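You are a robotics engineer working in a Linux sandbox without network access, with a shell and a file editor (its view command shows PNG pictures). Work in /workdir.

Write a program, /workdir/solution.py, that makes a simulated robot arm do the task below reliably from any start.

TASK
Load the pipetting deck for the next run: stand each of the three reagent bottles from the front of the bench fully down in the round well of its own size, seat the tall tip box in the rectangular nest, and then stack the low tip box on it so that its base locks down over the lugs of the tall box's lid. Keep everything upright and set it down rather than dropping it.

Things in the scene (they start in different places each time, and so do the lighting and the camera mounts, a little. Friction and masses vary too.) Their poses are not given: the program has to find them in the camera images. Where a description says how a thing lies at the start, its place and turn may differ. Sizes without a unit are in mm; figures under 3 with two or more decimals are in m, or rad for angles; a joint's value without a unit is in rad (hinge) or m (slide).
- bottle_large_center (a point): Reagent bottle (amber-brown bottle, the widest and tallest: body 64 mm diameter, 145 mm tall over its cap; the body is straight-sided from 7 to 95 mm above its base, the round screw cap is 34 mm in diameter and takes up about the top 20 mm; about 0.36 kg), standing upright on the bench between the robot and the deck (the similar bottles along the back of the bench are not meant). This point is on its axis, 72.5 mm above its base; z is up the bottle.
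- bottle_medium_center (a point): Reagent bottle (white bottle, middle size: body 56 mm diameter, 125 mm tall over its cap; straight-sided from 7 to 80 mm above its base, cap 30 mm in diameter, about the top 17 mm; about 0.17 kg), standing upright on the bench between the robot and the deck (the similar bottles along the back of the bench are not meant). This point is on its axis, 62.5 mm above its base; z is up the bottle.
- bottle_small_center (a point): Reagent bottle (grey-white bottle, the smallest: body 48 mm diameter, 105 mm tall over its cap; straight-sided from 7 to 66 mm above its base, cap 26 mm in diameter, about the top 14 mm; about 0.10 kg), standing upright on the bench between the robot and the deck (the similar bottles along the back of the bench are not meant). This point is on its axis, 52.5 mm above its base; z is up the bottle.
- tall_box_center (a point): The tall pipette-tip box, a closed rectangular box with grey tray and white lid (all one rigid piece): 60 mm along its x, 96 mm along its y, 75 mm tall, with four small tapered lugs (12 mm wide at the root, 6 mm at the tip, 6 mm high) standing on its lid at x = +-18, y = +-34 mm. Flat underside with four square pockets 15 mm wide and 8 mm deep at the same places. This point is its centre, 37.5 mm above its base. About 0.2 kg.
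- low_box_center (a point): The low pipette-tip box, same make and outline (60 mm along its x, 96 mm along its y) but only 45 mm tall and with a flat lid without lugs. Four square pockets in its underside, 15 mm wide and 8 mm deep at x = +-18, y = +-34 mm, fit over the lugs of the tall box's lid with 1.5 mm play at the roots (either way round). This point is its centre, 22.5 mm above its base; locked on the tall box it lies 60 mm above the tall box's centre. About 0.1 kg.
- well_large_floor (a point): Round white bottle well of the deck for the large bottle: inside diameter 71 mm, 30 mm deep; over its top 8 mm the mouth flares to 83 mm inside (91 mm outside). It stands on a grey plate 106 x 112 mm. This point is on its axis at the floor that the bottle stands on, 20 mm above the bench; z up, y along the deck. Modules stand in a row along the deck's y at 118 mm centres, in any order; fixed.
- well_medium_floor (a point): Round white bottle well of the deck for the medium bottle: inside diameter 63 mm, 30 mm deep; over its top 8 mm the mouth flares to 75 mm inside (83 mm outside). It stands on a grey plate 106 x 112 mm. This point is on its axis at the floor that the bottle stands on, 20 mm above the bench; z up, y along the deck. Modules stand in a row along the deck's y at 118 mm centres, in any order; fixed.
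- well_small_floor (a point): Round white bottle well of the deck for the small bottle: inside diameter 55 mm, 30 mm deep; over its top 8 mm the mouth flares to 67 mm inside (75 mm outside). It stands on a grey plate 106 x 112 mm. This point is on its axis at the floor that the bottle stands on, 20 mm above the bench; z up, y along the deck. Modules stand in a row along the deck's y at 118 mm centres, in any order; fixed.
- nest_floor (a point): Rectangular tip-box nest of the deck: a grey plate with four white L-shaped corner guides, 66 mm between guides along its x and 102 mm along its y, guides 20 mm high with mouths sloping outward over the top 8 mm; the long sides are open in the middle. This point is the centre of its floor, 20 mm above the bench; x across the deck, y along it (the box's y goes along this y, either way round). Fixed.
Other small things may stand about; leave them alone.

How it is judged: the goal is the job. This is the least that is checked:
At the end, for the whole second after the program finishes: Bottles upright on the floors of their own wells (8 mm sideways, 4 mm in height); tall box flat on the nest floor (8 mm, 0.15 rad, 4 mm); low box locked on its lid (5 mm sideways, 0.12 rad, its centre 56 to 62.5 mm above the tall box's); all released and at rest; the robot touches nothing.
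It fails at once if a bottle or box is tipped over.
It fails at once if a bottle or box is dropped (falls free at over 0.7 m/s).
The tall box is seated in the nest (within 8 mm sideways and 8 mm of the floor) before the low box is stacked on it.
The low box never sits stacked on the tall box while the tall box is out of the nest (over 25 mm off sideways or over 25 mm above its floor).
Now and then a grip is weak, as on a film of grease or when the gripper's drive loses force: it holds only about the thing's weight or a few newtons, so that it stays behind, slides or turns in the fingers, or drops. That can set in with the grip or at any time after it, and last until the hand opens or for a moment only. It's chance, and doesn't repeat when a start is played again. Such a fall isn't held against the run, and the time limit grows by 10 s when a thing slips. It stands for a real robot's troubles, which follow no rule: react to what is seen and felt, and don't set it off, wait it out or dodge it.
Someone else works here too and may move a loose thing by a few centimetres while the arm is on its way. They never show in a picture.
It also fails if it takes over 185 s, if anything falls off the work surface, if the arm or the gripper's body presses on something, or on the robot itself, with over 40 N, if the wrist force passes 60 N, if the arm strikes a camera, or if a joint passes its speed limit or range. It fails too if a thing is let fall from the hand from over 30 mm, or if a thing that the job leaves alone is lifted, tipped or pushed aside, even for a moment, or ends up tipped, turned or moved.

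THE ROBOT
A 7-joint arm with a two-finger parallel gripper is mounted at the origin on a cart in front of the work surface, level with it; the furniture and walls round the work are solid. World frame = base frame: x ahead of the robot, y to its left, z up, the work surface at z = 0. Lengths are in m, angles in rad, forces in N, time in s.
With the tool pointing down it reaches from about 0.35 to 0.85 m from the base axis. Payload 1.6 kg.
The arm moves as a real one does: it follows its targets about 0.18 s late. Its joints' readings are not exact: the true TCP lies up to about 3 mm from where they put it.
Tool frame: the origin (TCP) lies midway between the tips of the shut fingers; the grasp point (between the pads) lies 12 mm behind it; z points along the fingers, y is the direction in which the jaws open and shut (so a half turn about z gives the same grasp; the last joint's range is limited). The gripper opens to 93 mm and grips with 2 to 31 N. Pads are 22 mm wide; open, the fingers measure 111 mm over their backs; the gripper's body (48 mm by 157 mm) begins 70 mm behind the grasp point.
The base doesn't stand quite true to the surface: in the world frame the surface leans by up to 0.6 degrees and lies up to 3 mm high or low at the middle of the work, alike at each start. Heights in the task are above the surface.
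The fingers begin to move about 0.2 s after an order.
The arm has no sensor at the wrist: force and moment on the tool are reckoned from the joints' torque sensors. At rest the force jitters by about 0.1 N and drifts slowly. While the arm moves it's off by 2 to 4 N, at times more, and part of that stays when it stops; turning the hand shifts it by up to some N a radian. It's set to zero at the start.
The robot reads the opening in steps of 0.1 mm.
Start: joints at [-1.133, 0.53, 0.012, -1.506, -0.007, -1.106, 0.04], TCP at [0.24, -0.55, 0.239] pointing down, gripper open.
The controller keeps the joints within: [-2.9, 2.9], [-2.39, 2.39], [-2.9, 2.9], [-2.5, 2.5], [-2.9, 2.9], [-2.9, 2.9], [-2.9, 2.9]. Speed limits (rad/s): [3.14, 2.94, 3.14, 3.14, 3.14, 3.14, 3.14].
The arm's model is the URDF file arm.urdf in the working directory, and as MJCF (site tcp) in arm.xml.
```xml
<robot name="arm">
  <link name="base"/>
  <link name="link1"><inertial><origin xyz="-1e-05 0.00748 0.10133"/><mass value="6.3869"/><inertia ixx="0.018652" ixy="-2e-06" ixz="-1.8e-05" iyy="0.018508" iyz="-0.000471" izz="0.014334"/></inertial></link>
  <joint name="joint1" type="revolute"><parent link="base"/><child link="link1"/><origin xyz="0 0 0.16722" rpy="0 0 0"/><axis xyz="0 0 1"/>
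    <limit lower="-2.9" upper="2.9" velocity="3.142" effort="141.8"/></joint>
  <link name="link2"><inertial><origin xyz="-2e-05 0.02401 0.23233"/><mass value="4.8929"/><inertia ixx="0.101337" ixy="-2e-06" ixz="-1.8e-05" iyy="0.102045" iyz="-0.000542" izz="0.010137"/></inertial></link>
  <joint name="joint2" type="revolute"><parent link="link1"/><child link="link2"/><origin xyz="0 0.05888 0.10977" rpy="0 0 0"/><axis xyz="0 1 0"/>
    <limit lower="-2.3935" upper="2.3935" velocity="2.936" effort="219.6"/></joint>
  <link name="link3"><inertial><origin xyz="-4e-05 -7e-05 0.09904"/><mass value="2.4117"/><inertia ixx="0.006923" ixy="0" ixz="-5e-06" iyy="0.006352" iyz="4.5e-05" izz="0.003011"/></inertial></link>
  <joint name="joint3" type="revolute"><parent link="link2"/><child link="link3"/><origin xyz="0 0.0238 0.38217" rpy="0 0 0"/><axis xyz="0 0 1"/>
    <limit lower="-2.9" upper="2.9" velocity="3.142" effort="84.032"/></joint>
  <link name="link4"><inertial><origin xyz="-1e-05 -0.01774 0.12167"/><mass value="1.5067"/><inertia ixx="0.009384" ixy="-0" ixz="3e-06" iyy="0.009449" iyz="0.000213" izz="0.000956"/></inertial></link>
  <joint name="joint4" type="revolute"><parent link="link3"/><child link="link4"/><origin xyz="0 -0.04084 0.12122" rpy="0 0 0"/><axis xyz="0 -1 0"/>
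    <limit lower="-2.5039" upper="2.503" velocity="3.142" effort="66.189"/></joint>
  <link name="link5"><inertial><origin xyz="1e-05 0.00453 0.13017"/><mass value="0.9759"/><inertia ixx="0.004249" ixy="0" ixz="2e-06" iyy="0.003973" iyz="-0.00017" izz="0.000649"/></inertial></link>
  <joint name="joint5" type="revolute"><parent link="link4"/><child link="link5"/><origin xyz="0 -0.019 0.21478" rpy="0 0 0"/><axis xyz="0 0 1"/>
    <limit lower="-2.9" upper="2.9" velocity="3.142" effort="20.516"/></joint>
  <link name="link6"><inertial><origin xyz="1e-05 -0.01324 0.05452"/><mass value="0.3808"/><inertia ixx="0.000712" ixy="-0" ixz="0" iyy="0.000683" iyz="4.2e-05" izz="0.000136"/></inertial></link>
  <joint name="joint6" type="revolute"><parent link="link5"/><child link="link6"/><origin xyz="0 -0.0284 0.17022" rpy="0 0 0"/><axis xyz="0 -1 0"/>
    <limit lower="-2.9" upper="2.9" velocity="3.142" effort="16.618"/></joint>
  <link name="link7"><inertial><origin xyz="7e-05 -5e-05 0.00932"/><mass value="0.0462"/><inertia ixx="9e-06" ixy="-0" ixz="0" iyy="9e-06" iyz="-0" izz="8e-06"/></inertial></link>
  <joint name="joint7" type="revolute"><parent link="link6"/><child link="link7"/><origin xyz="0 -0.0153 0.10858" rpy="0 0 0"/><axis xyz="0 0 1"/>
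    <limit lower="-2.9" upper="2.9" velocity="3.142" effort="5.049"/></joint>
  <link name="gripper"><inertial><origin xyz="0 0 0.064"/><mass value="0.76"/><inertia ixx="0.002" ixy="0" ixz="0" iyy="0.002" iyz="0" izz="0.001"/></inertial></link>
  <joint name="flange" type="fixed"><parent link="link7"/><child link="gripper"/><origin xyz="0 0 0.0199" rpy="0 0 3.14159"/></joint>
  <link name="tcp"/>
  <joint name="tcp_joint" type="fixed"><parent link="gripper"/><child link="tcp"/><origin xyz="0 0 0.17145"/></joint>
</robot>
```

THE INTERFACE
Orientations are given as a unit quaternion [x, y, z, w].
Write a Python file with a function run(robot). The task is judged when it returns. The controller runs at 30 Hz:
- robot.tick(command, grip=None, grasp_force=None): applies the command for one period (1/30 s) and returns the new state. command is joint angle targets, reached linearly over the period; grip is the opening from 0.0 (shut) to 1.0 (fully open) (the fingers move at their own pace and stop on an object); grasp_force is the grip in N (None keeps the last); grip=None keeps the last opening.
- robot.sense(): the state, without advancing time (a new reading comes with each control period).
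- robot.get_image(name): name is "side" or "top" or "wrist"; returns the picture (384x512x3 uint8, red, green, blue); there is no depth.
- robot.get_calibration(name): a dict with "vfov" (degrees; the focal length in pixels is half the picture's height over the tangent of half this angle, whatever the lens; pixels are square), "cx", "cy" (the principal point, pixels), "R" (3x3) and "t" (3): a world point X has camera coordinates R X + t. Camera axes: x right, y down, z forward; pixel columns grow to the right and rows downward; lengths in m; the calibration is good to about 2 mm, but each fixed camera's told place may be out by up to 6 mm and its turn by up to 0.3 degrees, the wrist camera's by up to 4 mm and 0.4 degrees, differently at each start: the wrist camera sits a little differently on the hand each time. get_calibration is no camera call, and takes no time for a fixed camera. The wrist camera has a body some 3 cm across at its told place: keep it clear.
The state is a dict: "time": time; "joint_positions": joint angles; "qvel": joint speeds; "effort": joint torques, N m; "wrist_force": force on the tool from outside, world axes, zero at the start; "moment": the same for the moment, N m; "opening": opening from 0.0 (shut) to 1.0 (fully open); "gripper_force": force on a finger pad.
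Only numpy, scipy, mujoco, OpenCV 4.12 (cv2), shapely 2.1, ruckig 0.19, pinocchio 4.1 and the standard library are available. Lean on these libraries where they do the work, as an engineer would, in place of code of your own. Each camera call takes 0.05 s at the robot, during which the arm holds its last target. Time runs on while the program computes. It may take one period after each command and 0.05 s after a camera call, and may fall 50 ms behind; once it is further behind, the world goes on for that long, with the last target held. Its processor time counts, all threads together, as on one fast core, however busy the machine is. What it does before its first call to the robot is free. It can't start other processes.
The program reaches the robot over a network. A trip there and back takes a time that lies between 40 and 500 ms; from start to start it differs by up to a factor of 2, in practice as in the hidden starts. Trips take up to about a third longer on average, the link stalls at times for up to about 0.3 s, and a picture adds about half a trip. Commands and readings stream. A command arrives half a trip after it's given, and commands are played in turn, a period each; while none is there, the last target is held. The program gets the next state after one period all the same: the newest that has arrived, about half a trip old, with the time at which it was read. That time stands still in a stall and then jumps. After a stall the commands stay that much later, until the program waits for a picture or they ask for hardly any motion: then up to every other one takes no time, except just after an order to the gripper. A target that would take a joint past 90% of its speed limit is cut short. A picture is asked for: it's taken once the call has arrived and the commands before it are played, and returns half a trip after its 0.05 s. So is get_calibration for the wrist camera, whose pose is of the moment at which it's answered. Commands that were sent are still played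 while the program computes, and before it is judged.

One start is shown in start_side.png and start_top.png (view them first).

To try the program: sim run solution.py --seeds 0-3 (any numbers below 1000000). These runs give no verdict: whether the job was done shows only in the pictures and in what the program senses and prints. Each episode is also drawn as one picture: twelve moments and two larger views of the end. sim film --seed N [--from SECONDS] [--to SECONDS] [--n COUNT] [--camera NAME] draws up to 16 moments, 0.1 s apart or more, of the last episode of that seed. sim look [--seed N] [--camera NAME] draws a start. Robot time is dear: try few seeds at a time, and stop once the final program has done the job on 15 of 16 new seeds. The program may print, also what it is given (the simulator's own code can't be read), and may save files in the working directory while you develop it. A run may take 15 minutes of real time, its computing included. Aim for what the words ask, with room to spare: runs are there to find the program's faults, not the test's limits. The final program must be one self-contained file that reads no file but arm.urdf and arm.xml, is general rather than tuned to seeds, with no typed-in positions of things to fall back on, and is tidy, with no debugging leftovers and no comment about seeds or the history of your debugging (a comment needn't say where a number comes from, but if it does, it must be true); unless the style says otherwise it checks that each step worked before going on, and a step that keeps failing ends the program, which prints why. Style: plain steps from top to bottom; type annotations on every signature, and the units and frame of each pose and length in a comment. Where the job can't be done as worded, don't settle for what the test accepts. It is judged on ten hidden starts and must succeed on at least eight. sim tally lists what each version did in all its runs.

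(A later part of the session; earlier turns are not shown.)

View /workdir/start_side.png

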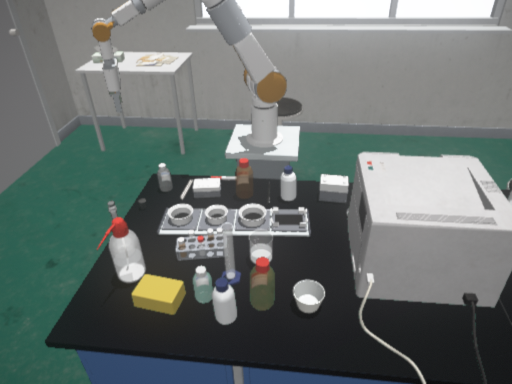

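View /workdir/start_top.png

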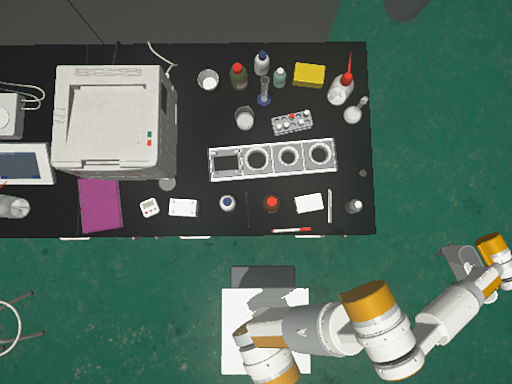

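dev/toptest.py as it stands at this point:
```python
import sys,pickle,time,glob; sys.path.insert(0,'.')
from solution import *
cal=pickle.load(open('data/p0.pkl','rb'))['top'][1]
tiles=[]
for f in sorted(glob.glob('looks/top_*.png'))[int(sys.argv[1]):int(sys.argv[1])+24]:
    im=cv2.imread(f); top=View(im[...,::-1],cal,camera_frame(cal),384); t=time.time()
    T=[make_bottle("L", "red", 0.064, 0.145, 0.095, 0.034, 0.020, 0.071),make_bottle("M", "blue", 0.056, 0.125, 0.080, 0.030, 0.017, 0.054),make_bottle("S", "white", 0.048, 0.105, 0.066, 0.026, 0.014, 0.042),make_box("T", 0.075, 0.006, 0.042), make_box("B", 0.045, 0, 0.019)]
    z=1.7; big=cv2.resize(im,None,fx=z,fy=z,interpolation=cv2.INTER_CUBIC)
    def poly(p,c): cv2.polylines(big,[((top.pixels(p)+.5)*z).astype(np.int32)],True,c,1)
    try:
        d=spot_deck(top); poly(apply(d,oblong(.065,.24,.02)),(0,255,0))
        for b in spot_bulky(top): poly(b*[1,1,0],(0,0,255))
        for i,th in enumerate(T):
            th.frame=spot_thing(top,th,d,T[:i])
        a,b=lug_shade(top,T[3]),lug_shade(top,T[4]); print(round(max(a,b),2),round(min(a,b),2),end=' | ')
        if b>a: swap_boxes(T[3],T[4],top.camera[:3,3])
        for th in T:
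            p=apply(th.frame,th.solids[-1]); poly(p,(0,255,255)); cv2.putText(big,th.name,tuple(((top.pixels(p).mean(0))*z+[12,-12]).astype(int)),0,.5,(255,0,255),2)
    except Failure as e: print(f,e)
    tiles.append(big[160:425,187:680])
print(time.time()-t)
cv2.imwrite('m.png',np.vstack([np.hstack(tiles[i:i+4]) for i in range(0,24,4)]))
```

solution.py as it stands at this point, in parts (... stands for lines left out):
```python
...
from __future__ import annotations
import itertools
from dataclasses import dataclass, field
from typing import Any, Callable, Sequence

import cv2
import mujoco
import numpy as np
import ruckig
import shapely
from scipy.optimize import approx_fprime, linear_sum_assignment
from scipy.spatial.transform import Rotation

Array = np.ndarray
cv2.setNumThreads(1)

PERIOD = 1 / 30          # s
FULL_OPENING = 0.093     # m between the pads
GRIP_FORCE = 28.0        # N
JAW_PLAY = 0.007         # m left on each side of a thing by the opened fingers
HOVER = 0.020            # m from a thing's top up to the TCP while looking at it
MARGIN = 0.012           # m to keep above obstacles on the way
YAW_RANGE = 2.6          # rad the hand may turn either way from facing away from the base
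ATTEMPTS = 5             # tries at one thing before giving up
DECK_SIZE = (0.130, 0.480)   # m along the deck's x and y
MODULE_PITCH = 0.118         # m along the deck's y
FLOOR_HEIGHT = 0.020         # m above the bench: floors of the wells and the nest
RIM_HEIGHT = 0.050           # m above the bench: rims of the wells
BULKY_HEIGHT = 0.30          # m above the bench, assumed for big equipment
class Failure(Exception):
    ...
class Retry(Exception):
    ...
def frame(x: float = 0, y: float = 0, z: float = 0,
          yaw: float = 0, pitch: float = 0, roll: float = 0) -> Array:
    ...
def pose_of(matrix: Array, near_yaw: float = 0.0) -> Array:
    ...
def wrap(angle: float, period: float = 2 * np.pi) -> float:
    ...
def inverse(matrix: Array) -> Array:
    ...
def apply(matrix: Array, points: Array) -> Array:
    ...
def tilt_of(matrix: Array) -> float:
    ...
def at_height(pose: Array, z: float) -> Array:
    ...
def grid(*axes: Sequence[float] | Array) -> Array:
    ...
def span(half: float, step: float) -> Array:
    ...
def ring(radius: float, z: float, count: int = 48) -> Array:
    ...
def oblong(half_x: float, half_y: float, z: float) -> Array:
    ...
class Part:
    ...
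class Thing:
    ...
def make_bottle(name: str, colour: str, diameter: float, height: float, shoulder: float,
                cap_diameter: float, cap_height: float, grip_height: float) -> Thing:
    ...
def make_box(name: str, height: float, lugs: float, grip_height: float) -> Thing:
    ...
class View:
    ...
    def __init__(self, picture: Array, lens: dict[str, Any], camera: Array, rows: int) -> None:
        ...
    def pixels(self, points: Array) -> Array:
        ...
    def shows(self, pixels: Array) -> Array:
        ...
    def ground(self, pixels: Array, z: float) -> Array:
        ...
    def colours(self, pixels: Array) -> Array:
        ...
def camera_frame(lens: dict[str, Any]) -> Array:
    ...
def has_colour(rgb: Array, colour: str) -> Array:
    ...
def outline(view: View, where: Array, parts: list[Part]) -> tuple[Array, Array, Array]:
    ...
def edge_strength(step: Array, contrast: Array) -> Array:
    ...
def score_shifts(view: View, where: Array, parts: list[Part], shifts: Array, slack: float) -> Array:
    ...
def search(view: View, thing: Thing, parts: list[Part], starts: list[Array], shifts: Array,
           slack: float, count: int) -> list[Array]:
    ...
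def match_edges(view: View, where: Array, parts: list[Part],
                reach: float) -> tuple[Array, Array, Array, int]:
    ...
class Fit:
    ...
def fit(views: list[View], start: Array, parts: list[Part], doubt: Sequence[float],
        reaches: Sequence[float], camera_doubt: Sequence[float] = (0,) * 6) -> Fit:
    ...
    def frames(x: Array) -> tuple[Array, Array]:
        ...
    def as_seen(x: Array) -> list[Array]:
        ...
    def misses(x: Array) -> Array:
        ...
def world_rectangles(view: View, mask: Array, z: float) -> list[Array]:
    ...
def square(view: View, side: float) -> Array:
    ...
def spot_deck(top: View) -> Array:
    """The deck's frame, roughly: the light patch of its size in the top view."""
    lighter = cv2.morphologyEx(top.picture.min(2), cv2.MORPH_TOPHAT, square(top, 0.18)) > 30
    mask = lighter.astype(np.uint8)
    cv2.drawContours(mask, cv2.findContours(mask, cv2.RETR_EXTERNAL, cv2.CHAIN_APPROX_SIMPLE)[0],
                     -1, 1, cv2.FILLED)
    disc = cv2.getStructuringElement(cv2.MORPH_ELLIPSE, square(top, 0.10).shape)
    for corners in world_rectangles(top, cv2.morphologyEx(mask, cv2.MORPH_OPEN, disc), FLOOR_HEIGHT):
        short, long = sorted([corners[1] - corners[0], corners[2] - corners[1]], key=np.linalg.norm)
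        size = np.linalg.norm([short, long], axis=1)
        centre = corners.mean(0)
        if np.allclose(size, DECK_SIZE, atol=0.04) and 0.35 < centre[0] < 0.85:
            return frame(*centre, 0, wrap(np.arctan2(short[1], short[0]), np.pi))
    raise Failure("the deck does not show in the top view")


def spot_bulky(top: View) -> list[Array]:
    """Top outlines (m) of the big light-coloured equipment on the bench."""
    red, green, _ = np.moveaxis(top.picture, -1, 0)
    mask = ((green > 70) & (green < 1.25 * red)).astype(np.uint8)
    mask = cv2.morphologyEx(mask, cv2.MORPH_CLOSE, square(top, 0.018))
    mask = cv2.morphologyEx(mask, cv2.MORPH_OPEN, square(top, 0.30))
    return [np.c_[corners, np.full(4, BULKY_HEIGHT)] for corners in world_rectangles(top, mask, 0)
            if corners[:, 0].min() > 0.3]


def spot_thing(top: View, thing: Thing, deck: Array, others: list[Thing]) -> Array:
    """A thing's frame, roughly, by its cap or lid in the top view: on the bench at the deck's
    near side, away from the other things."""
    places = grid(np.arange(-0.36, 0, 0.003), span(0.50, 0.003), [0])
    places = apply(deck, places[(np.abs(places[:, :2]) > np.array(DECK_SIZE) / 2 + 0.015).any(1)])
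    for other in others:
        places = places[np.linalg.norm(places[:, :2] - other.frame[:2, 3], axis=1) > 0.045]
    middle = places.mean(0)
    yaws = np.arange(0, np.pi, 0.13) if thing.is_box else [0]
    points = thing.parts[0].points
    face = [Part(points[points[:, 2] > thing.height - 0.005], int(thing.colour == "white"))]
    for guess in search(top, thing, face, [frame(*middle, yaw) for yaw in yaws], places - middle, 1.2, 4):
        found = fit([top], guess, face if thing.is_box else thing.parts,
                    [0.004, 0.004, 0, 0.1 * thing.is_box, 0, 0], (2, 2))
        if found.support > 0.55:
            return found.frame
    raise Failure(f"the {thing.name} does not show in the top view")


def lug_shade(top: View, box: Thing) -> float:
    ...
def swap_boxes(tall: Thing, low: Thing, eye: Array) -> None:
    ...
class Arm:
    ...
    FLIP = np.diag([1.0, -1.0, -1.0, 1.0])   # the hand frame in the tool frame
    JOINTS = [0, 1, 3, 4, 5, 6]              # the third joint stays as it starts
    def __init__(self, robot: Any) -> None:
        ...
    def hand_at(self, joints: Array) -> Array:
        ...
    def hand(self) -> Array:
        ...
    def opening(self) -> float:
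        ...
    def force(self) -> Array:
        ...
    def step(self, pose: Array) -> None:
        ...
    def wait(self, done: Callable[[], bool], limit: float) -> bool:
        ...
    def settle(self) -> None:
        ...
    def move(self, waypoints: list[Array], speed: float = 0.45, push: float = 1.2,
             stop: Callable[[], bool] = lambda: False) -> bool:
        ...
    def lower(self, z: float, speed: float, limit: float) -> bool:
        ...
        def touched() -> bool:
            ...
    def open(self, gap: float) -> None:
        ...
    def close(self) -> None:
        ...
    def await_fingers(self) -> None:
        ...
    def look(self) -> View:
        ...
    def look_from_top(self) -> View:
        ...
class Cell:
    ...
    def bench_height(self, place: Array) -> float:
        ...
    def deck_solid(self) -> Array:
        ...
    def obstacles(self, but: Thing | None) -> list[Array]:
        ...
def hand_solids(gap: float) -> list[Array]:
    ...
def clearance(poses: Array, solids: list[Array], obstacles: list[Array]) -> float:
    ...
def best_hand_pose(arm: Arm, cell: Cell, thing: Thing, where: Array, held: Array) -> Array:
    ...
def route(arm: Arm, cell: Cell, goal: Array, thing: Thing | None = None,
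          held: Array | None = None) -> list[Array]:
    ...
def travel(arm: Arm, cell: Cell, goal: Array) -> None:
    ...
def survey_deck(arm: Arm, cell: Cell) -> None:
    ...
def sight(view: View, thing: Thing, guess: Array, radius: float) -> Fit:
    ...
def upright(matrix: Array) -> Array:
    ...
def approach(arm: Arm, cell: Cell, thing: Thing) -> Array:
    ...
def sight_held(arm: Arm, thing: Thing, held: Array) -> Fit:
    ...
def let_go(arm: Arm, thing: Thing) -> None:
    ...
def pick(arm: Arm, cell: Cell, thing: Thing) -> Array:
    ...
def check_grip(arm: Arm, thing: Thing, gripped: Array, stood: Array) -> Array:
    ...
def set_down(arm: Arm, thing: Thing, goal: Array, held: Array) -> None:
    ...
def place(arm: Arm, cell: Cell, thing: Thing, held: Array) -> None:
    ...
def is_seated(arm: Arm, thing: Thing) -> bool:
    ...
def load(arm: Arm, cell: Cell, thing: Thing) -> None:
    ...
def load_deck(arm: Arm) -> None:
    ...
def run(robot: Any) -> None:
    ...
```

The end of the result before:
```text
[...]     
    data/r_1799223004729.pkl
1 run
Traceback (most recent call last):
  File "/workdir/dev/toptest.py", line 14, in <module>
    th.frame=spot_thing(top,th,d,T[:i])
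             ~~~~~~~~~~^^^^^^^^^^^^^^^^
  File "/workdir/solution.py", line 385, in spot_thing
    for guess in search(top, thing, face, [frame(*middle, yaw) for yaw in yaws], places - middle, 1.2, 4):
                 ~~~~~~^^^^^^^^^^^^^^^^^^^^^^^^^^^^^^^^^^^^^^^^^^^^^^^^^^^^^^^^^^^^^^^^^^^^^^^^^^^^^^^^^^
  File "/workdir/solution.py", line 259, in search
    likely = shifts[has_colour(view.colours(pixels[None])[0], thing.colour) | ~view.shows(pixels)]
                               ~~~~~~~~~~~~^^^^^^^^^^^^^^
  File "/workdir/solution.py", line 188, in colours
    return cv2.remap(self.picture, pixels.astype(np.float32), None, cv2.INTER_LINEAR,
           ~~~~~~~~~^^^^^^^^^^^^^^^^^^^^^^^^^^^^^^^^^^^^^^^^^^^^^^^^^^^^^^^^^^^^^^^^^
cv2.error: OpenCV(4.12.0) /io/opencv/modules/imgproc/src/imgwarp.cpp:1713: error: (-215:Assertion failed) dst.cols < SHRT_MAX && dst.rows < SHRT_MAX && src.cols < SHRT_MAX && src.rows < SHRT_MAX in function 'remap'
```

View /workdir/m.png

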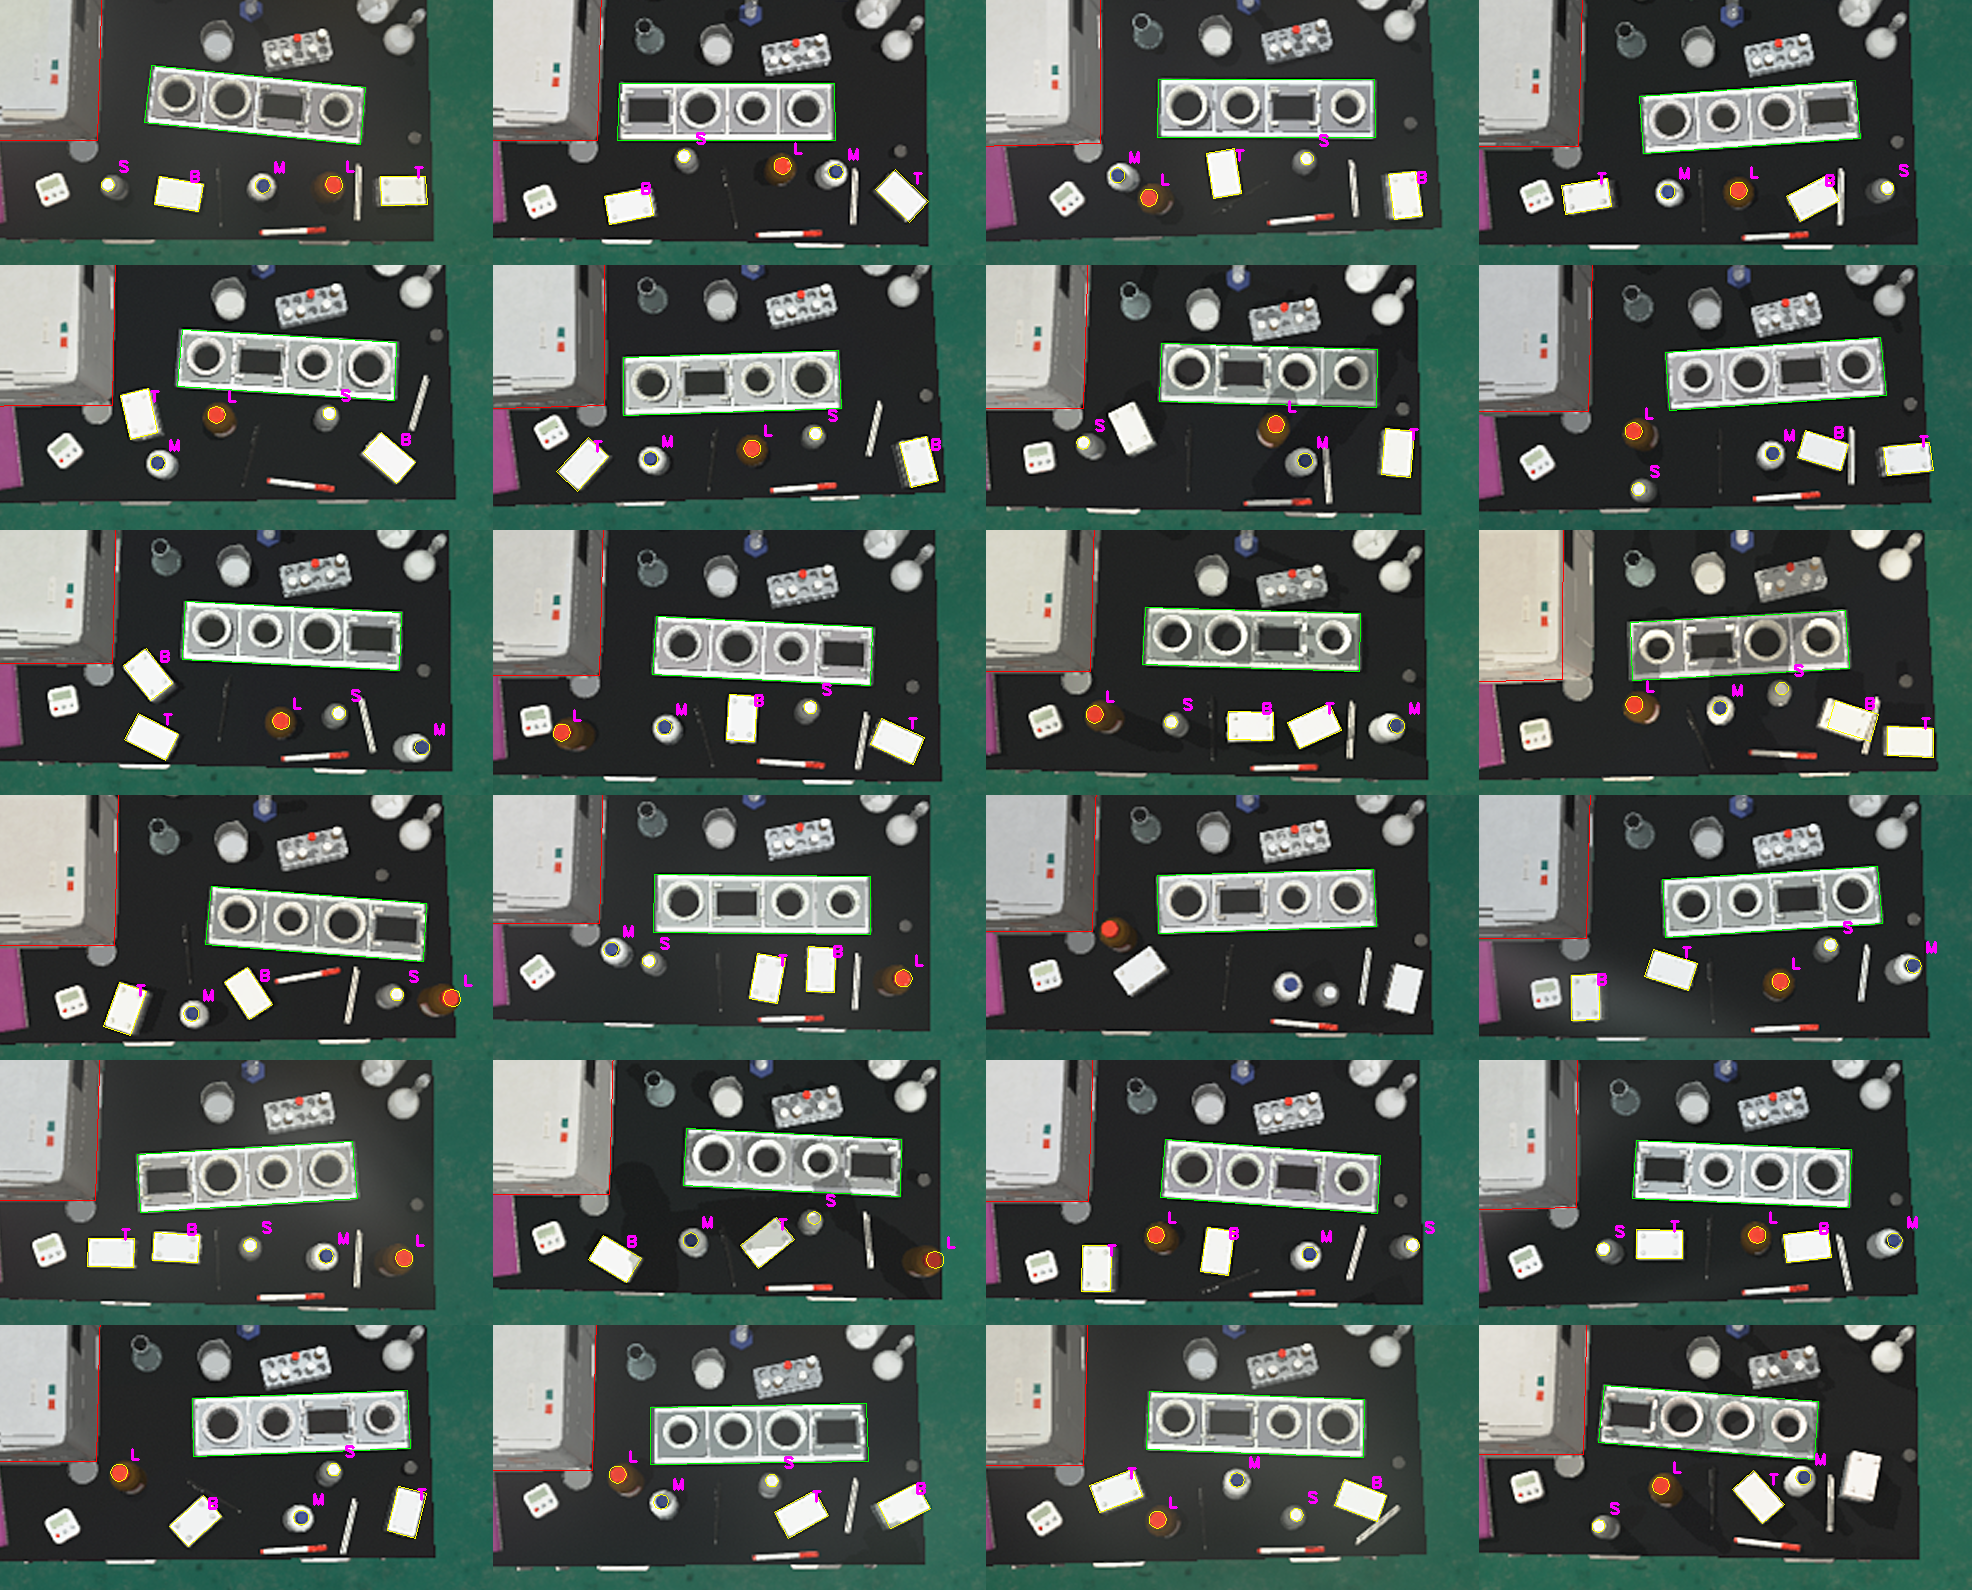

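```bash
cd /workdir; sed -i 's/np.arange(-0.36, 0, 0.003), span(0.50, 0.003)/np.arange(-0.34, 0, 0.0036), span(0.50, 0.0036)/' solution.py; OMP_NUM_THREADS=1 python dev/toptest.py 0
```

View /workdir/m.png

```text
0.11 0.0 | 0.06 0.0 | 0.07 -0.0 | 0.11 0.0 | 0.05 0.0 | 0.1 0.01 | 0.08 -0.0 | 0.09 0.0 | 0.06 -0.0 | 0.08 0.01 | 0.1 0.0 | 0.09 -0.0 | 0.09 0.0 | 0.06 0.01 | 0.08 0.0 | 0.09 0.0 | 0.08 0.02 | 0.1 0.0 | 0.09 0.0 | 0.06 0.01 | 0.09 0.01 | 0.04 -0.0 | 0.09 0.0 | looks/top_123.png the B does not show in the top view
0.6624646186828613
```

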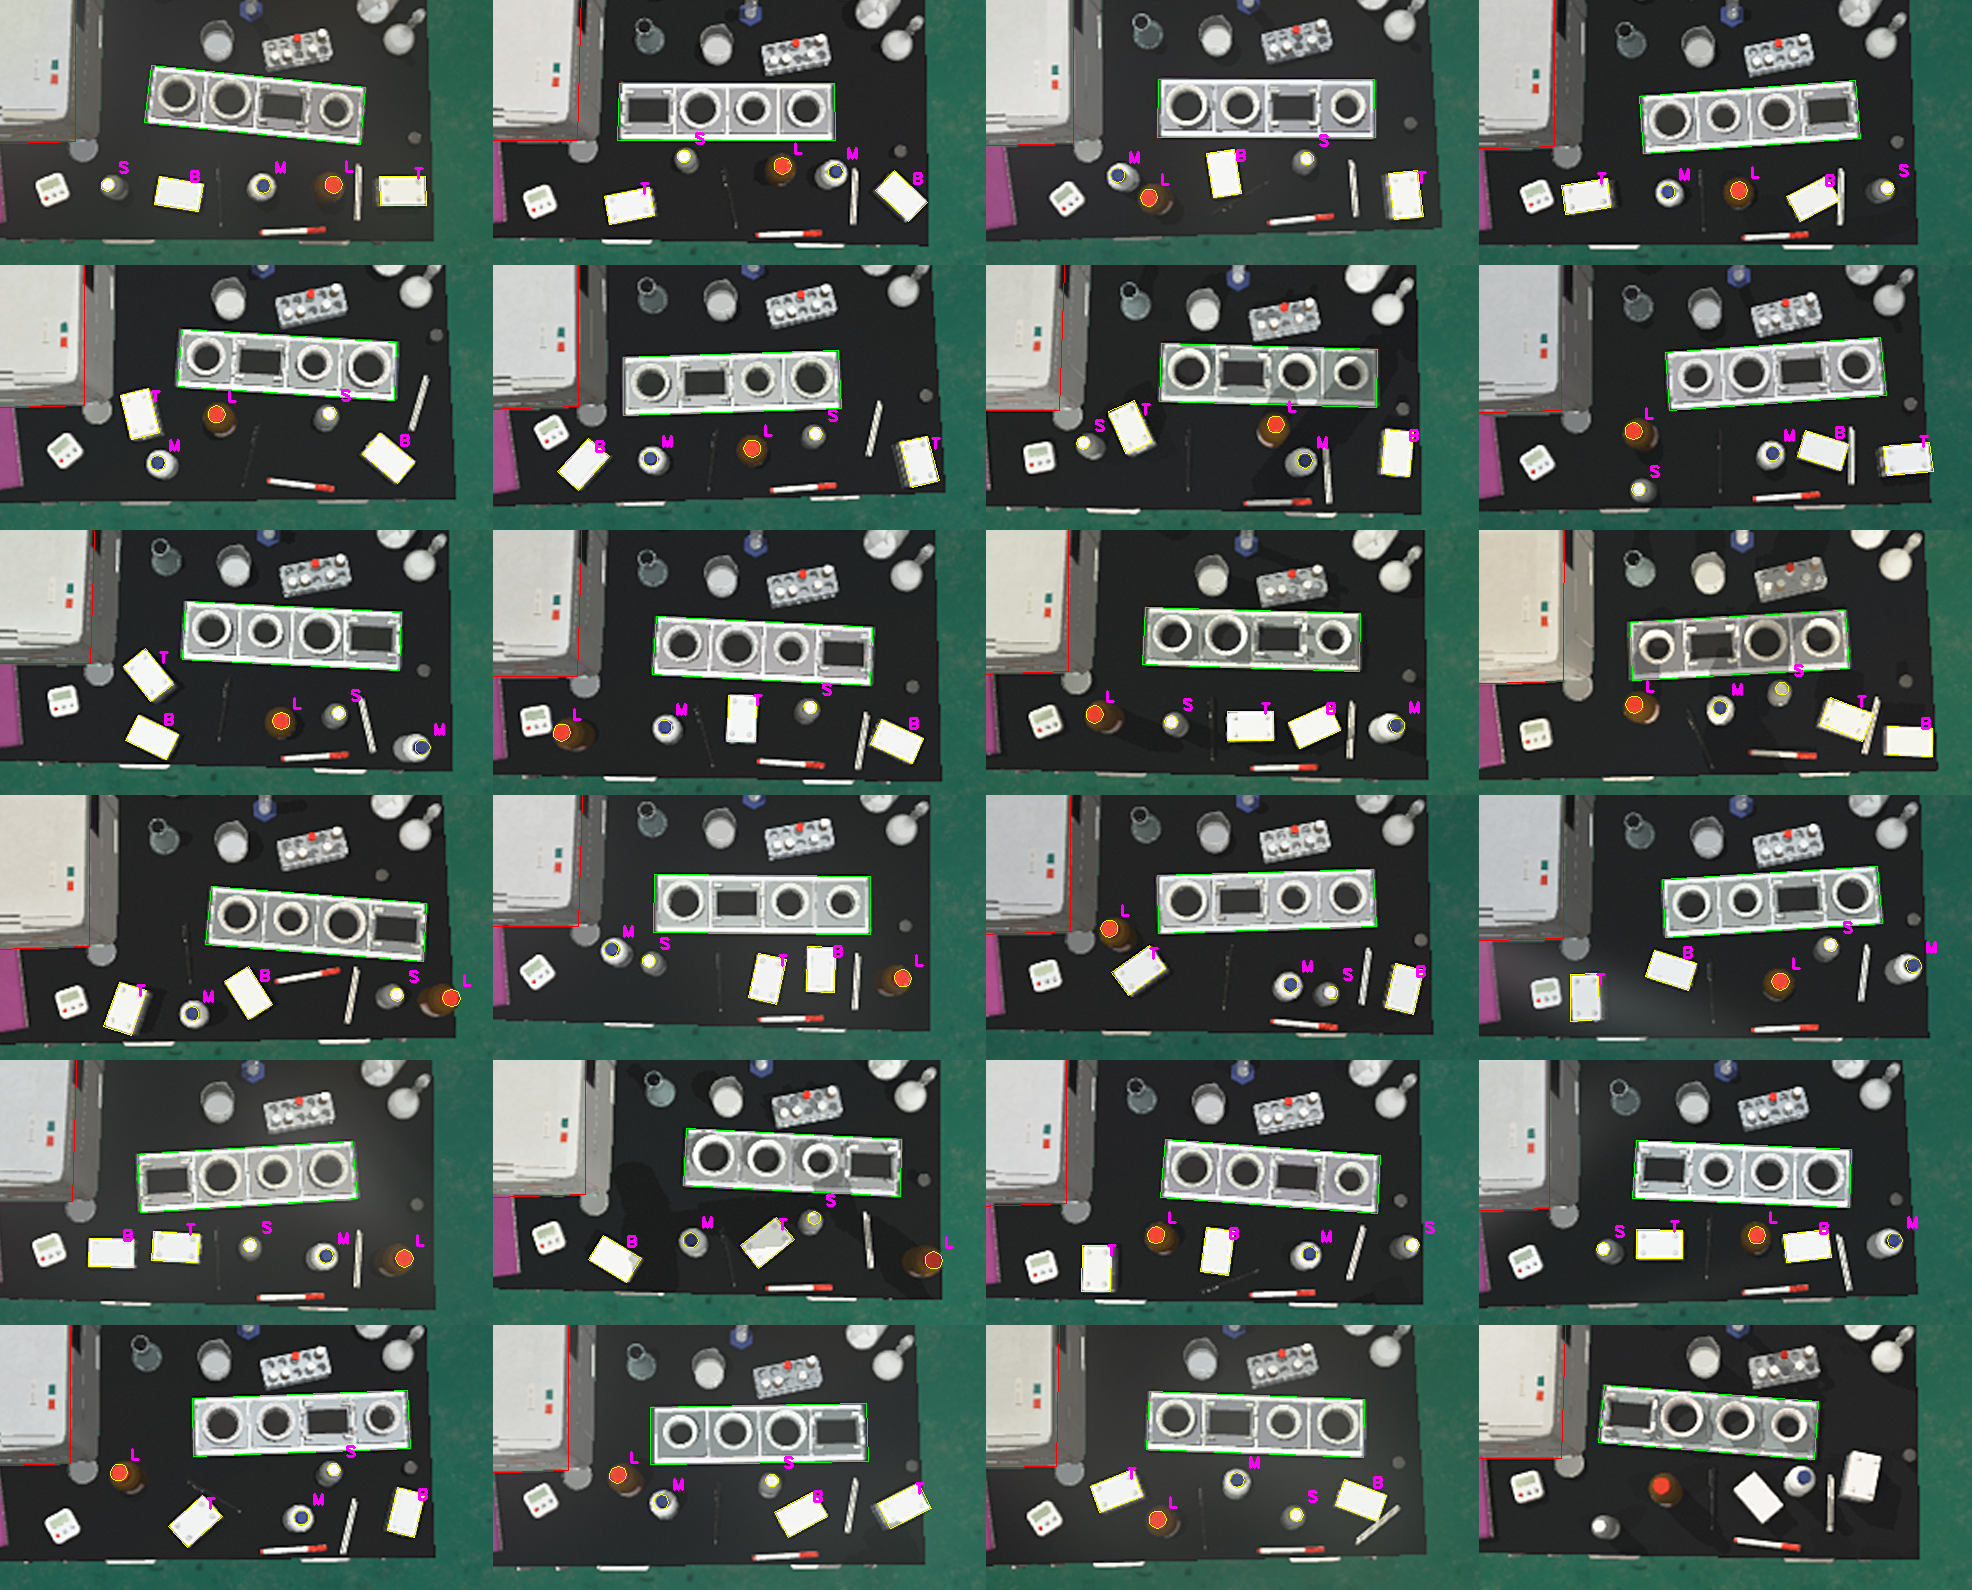

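```bash
cd /workdir; python - <<'E'
s=open('solution.py').read()
s=s.replace('''    mask = lighter.astype(np.uint8)
    cv2.drawContours(mask, cv2.findContours(mask, cv2.RETR_EXTERNAL, cv2.CHAIN_APPROX_SIMPLE)[0],
                     -1, 1, cv2.FILLED)
''','''    mask = binary_fill_holes(lighter).astype(np.uint8)
''').replace("from scipy.optimize","from scipy.ndimage import binary_fill_holes\nfrom scipy.optimize")
s=s.replace('''    mask = ((green > 70) & (green < 1.25 * red)).astype(np.uint8)
    mask = cv2.morphologyEx(mask, cv2.MORPH_CLOSE, square(top, 0.018))
    mask = cv2.morphologyEx(mask, cv2.MORPH_OPEN, square(top, 0.30))
''','''    mask = ((green > 70) & (green < 1.25 * red)).astype(np.uint8)
    mask = cv2.morphologyEx(mask, cv2.MORPH_CLOSE, square(top, 0.032))
    mask = cv2.morphologyEx(mask, cv2.MORPH_OPEN, square(top, 0.26))
''')
open('solution.py','w').write(s)
t=s.replace("        if found.support > 0.55:\n            return found.frame\n","        D.append((round(found.support,2),found.frame))\n    print(thing.name,[(a,int(1000*np.linalg.norm(b[:3,3]-D[0][1][:3,3]))) for a,b in D],end='');print() if thing.name=='B' else 0\n    return D[0][1]\n").replace("    middle = places.mean(0)","    D=[];middle = places.mean(0)")
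open('dev/soldbg.py','w').write(t)
E
sed 's/from solution/from soldbg/' dev/toptest.py > dev/tt2.py; OMP_NUM_THREADS=1 python dev/tt2.py 0
```

View /workdir/m.png

```text
L [(0.75, 0), (0.5, 101), (0.38, 571), (0.5, 106)]M [(0.94, 0), (0.47, 8), (0.44, 9)]S [(0.93, 0), (0.5, 513), (0.43, 641), (0.5, 343)]T [(1.0, 0), (1.0, 469), (0.67, 454), (0.57, 251)]B [(1.0, 0), (0.76, 17), (0.67, 737), (0.95, 3)]
0.11 0.0 | L [(0.84, 0), (0.47, 149), (0.38, 500)]M [(0.9, 0), (0.59, 9), (0.48, 10)]S [(0.89, 0), (0.46, 448), (0.25, 367), (0.36, 359)]T [(1.0, 0), (1.0, 569), (0.57, 557), (0.57, 743)]B [(1.0, 0), (0.67, 14), (0.62, 188), (0.62, 180)]
0.06 0.0 | L [(0.81, 0), (0.38, 169), (0.34, 12), (0.45, 12)]M [(0.93, 0), (0.82, 5), (0.43, 8), (0.43, 10)]S [(0.89, 0), (0.36, 97), (0.5, 227), (0.43, 89)]T [(1.0, 0), (1.0, 383), (0.48, 370), (0.62, 318)]B [(0.95, 0), (0.67, 15), (0.62, 715), (0.62, 714)]
0.07 -0.0 | L [(0.91, 0), (0.5, 149), (0.48, 412), (0.41, 142)]M [(0.72, 0), (0.58, 7), (0.34, 11), (0.34, 16)]S [(0.74, 0), (0.57, 99), (0.43, 99), (0.29, 117)]T [(1.0, 0), (1.0, 474), (0.57, 482), (0.57, 14)]B [(1.0, 0), (1.0, 1), (0.38, 28), (0.62, 576)]
0.11 0.0 | L [(0.84, 0), (0.56, 263), (0.38, 12), (0.47, 249)]M [(0.93, 0), (0.72, 8), (0.45, 9), (0.48, 11)]S [(0.82, 0), (0.29, 207), (0.18, 172), (0.31, 153)]T [(0.95, 0), (1.0, 529), (0.57, 16), (0.48, 13)]B [(0.95, 0), (0.7, 685), (0.57, 12), (0.67, 682)]
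0.05 0.0 | L [(0.94, 0), (0.41, 167), (0.41, 409), (0.28, 151)]M [(0.83, 0), (0.48, 9), (0.48, 8)]S [(0.79, 0), (0.5, 243), (0.21, 113), (0.25, 136)]T [(1.0, 0), (1.0, 702), (0.43, 10), (0.62, 115)]B [(1.0, 0), (0.52, 12), (0.65, 784), (0.55, 780)]
0.1 0.01 | L [(0.75, 0), (0.44, 165), (0.41, 490), (0.44, 159)]M [(1.0, 0), (0.47, 9), (0.34, 11)]S [(0.81, 0), (0.46, 663), (0.36, 512), (0.32, 508)]T [(1.0, 0), (0.81, 562), (0.67, 554), (0.62, 736)]B [(0.65, 0), (0.55, 12), (0.62, 191), (0.62, 210)]
0.08 -0.0 | L [(0.77, 0), (0.47, 375), (0.44, 357)]M [(0.97, 0), (0.56, 7), (0.38, 10)]S [(0.82, 0), (0.5, 587), (0.5, 447), (0.32, 435)]T [(1.0, 0), (0.95, 177), (0.81, 17), (0.76, 162)]B [(0.95, 0), (0.76, 19), (0.48, 30), (0.52, 45)]
0.09 0.0 | L [(0.94, 0), (0.5, 137), (0.44, 14)]M [(0.89, 0), (0.36, 15), (0.32, 12)]S [(0.82, 0), (0.43, 197), (0.43, 50), (0.36, 91)]T [(1.0, 0), (1.0, 132), (0.62, 121), (0.57, 10)]B [(0.9, 0), (0.6, 15), (0.5, 8), (0.6, 176)]
0.06 -0.0 | L [(0.79, 0), (0.45, 66), (0.44, 506), (0.66, 8)]M [(0.83, 0), (0.5, 8), (0.63, 8), (0.43, 12)]S [(0.79, 0), (0.54, 215), (0.32, 114), (0.32, 141)]T [(1.0, 0), (1.0, 326), (0.48, 740), (0.62, 29)]B [(0.76, 0), (0.33, 418), (0.62, 15), (0.62, 439)]
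0.08 0.01 | L [(0.79, 0), (0.53, 436), (0.38, 111)]M [(0.86, 0), (0.34, 8), (0.61, 6)]S [(0.79, 0), (0.54, 501), (0.25, 367), (0.36, 370)]T [(1.0, 0), (1.0, 133), (0.38, 142), (0.62, 416)]B [(1.0, 0), (0.86, 4), (0.67, 564), (0.67, 572)]
0.1 0.0 | L [(0.93, 0), (0.45, 219), (0.4, 14), (0.31, 356)]M [(1.0, 0), (0.38, 8)]S [(0.82, 0), (0.57, 257), (0.31, 139), (0.29, 194)]T [(1.0, 0), (0.76, 140), (0.76, 125), (0.33, 152)]B [(0.57, 0), (0.71, 15), (0.43, 17), (0.67, 651)]
0.09 -0.0 | L [(0.83, 0), (0.34, 766), (0.28, 12), (0.45, 16)]M [(0.84, 0), (0.53, 6), (0.41, 13), (0.44, 15)]S [(0.85, 0), (0.44, 237), (0.39, 94), (0.24, 166)]T [(1.0, 0), (1.0, 258), (0.62, 264), (0.57, 100)]B [(1.0, 0), (0.57, 12), (0.57, 363), (0.55, 334)]
0.09 0.0 | L [(0.66, 0), (0.47, 197), (0.38, 734), (0.38, 208)]M [(0.82, 0), (0.82, 5), (0.39, 8), (0.43, 11)]S [(0.89, 0), (0.39, 535), (0.26, 430), (0.18, 428)]T [(1.0, 0), (1.0, 114), (0.57, 473), (0.62, 499)]B [(1.0, 0), (0.6, 601), (0.62, 599), (0.62, 624)]
0.06 0.01 | L [(0.76, 0), (0.56, 481), (0.5, 465), (0.38, 175)]M [(0.97, 0), (0.38, 10), (0.59, 7)]S [(0.86, 0), (0.46, 215), (0.36, 106), (0.26, 60)]T [(1.0, 0), (1.0, 556), (0.62, 12), (0.52, 562)]B [(0.9, 0), (0.62, 187), (0.57, 13), (0.65, 199)]
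0.08 0.0 | L [(0.81, 0), (0.5, 108), (0.41, 101), (0.48, 482)]M [(0.93, 0), (0.39, 11), (0.79, 3), (0.32, 19)]S [(0.93, 0), (0.54, 181), (0.3, 120), (0.29, 71)]T [(1.0, 0), (1.0, 188), (0.71, 248), (0.71, 193)]B [(1.0, 0), (0.71, 68), (0.57, 15), (0.67, 82)]
0.09 0.0 | L [(0.72, 0), (0.44, 194), (0.41, 715), (0.44, 206)]M [(0.9, 0), (0.67, 9), (0.4, 10)]S [(0.75, 0), (0.36, 225), (0.34, 112), (0.36, 354)]T [(1.0, 0), (1.0, 136), (0.57, 116), (0.57, 125)]B [(0.86, 0), (0.67, 267), (0.52, 16), (0.67, 258)]
0.08 0.02 | L [(0.79, 0), (0.5, 228), (0.28, 242), (0.44, 218)]M [(0.94, 0), (0.52, 7), (0.41, 12)]S [(0.37, 0), (0.43, 202), (0.86, 141), (0.36, 86)]T [(1.0, 0), (1.0, 320), (0.57, 311), (0.48, 381)]B [(1.0, 0), (0.62, 12), (0.5, 152), (0.62, 21)]
0.1 0.0 | L [(0.93, 0), (0.44, 319), (0.38, 248)]M [(0.88, 0), (0.7, 8), (0.45, 9)]S [(0.96, 0), (0.46, 94), (0.32, 143), (0.25, 108)]T [(1.0, 0), (1.0, 254), (0.62, 102), (0.57, 113)]B [(1.0, 0), (1.0, 2), (0.62, 376), (0.57, 363)]
0.09 0.0 | L [(0.88, 0), (0.47, 136), (0.38, 473), (0.53, 6)]M [(0.89, 0), (0.39, 13), (0.36, 16)]S [(0.93, 0), (0.43, 612), (0.39, 508), (0.46, 481)]T [(1.0, 0), (1.0, 310), (1.0, 311), (0.33, 336)]B [(1.0, 0), (0.67, 30), (0.62, 591), (0.62, 8)]
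0.06 0.01 | L [(0.93, 0), (0.47, 424), (0.41, 416)]M [(0.75, 0), (0.44, 10), (0.59, 8)]S [(0.93, 0), (0.57, 160), (0.54, 160), (0.21, 83)]T [(1.0, 0), (1.0, 442), (0.57, 435), (0.57, 11)]B [(1.0, 0), (0.71, 19), (0.5, 280), (0.62, 15)]
0.09 0.01 | L [(0.79, 0), (0.47, 413), (0.31, 399)]M [(0.59, 0), (0.41, 13), (0.55, 8)]S [(0.79, 0), (0.32, 178), (0.36, 289), (0.36, 167)]T [(1.0, 0), (1.0, 215), (0.76, 199), (0.57, 9)]B [(1.0, 0), (0.76, 16), (0.6, 773), (0.67, 766)]
0.04 -0.0 | L [(0.88, 0), (0.5, 317), (0.38, 230), (0.38, 304)]M [(0.91, 0), (0.53, 8), (0.59, 8)]S [(0.79, 0), (0.21, 139), (0.34, 99), (0.44, 199)]T [(1.0, 0), (1.0, 514), (0.57, 523), (0.62, 15)]B [(1.0, 0), (0.71, 4), (0.57, 672), (0.48, 28)]
0.09 0.0 | L [(0.94, 0), (0.44, 288), (0.45, 281), (0.47, 274)]M [(0.83, 0), (0.66, 8), (0.38, 12)]S [(1.0, 0), (0.43, 658), (0.44, 482), (0.32, 478)]T [(1.0, 0), (0.62, 222), (0.48, 196), (0.52, 215)]B [(0.5, 0), (0.3, 15), (0.5, 34), (0.5, 10)]
0.08 0.0 | 0.7036316394805908
```

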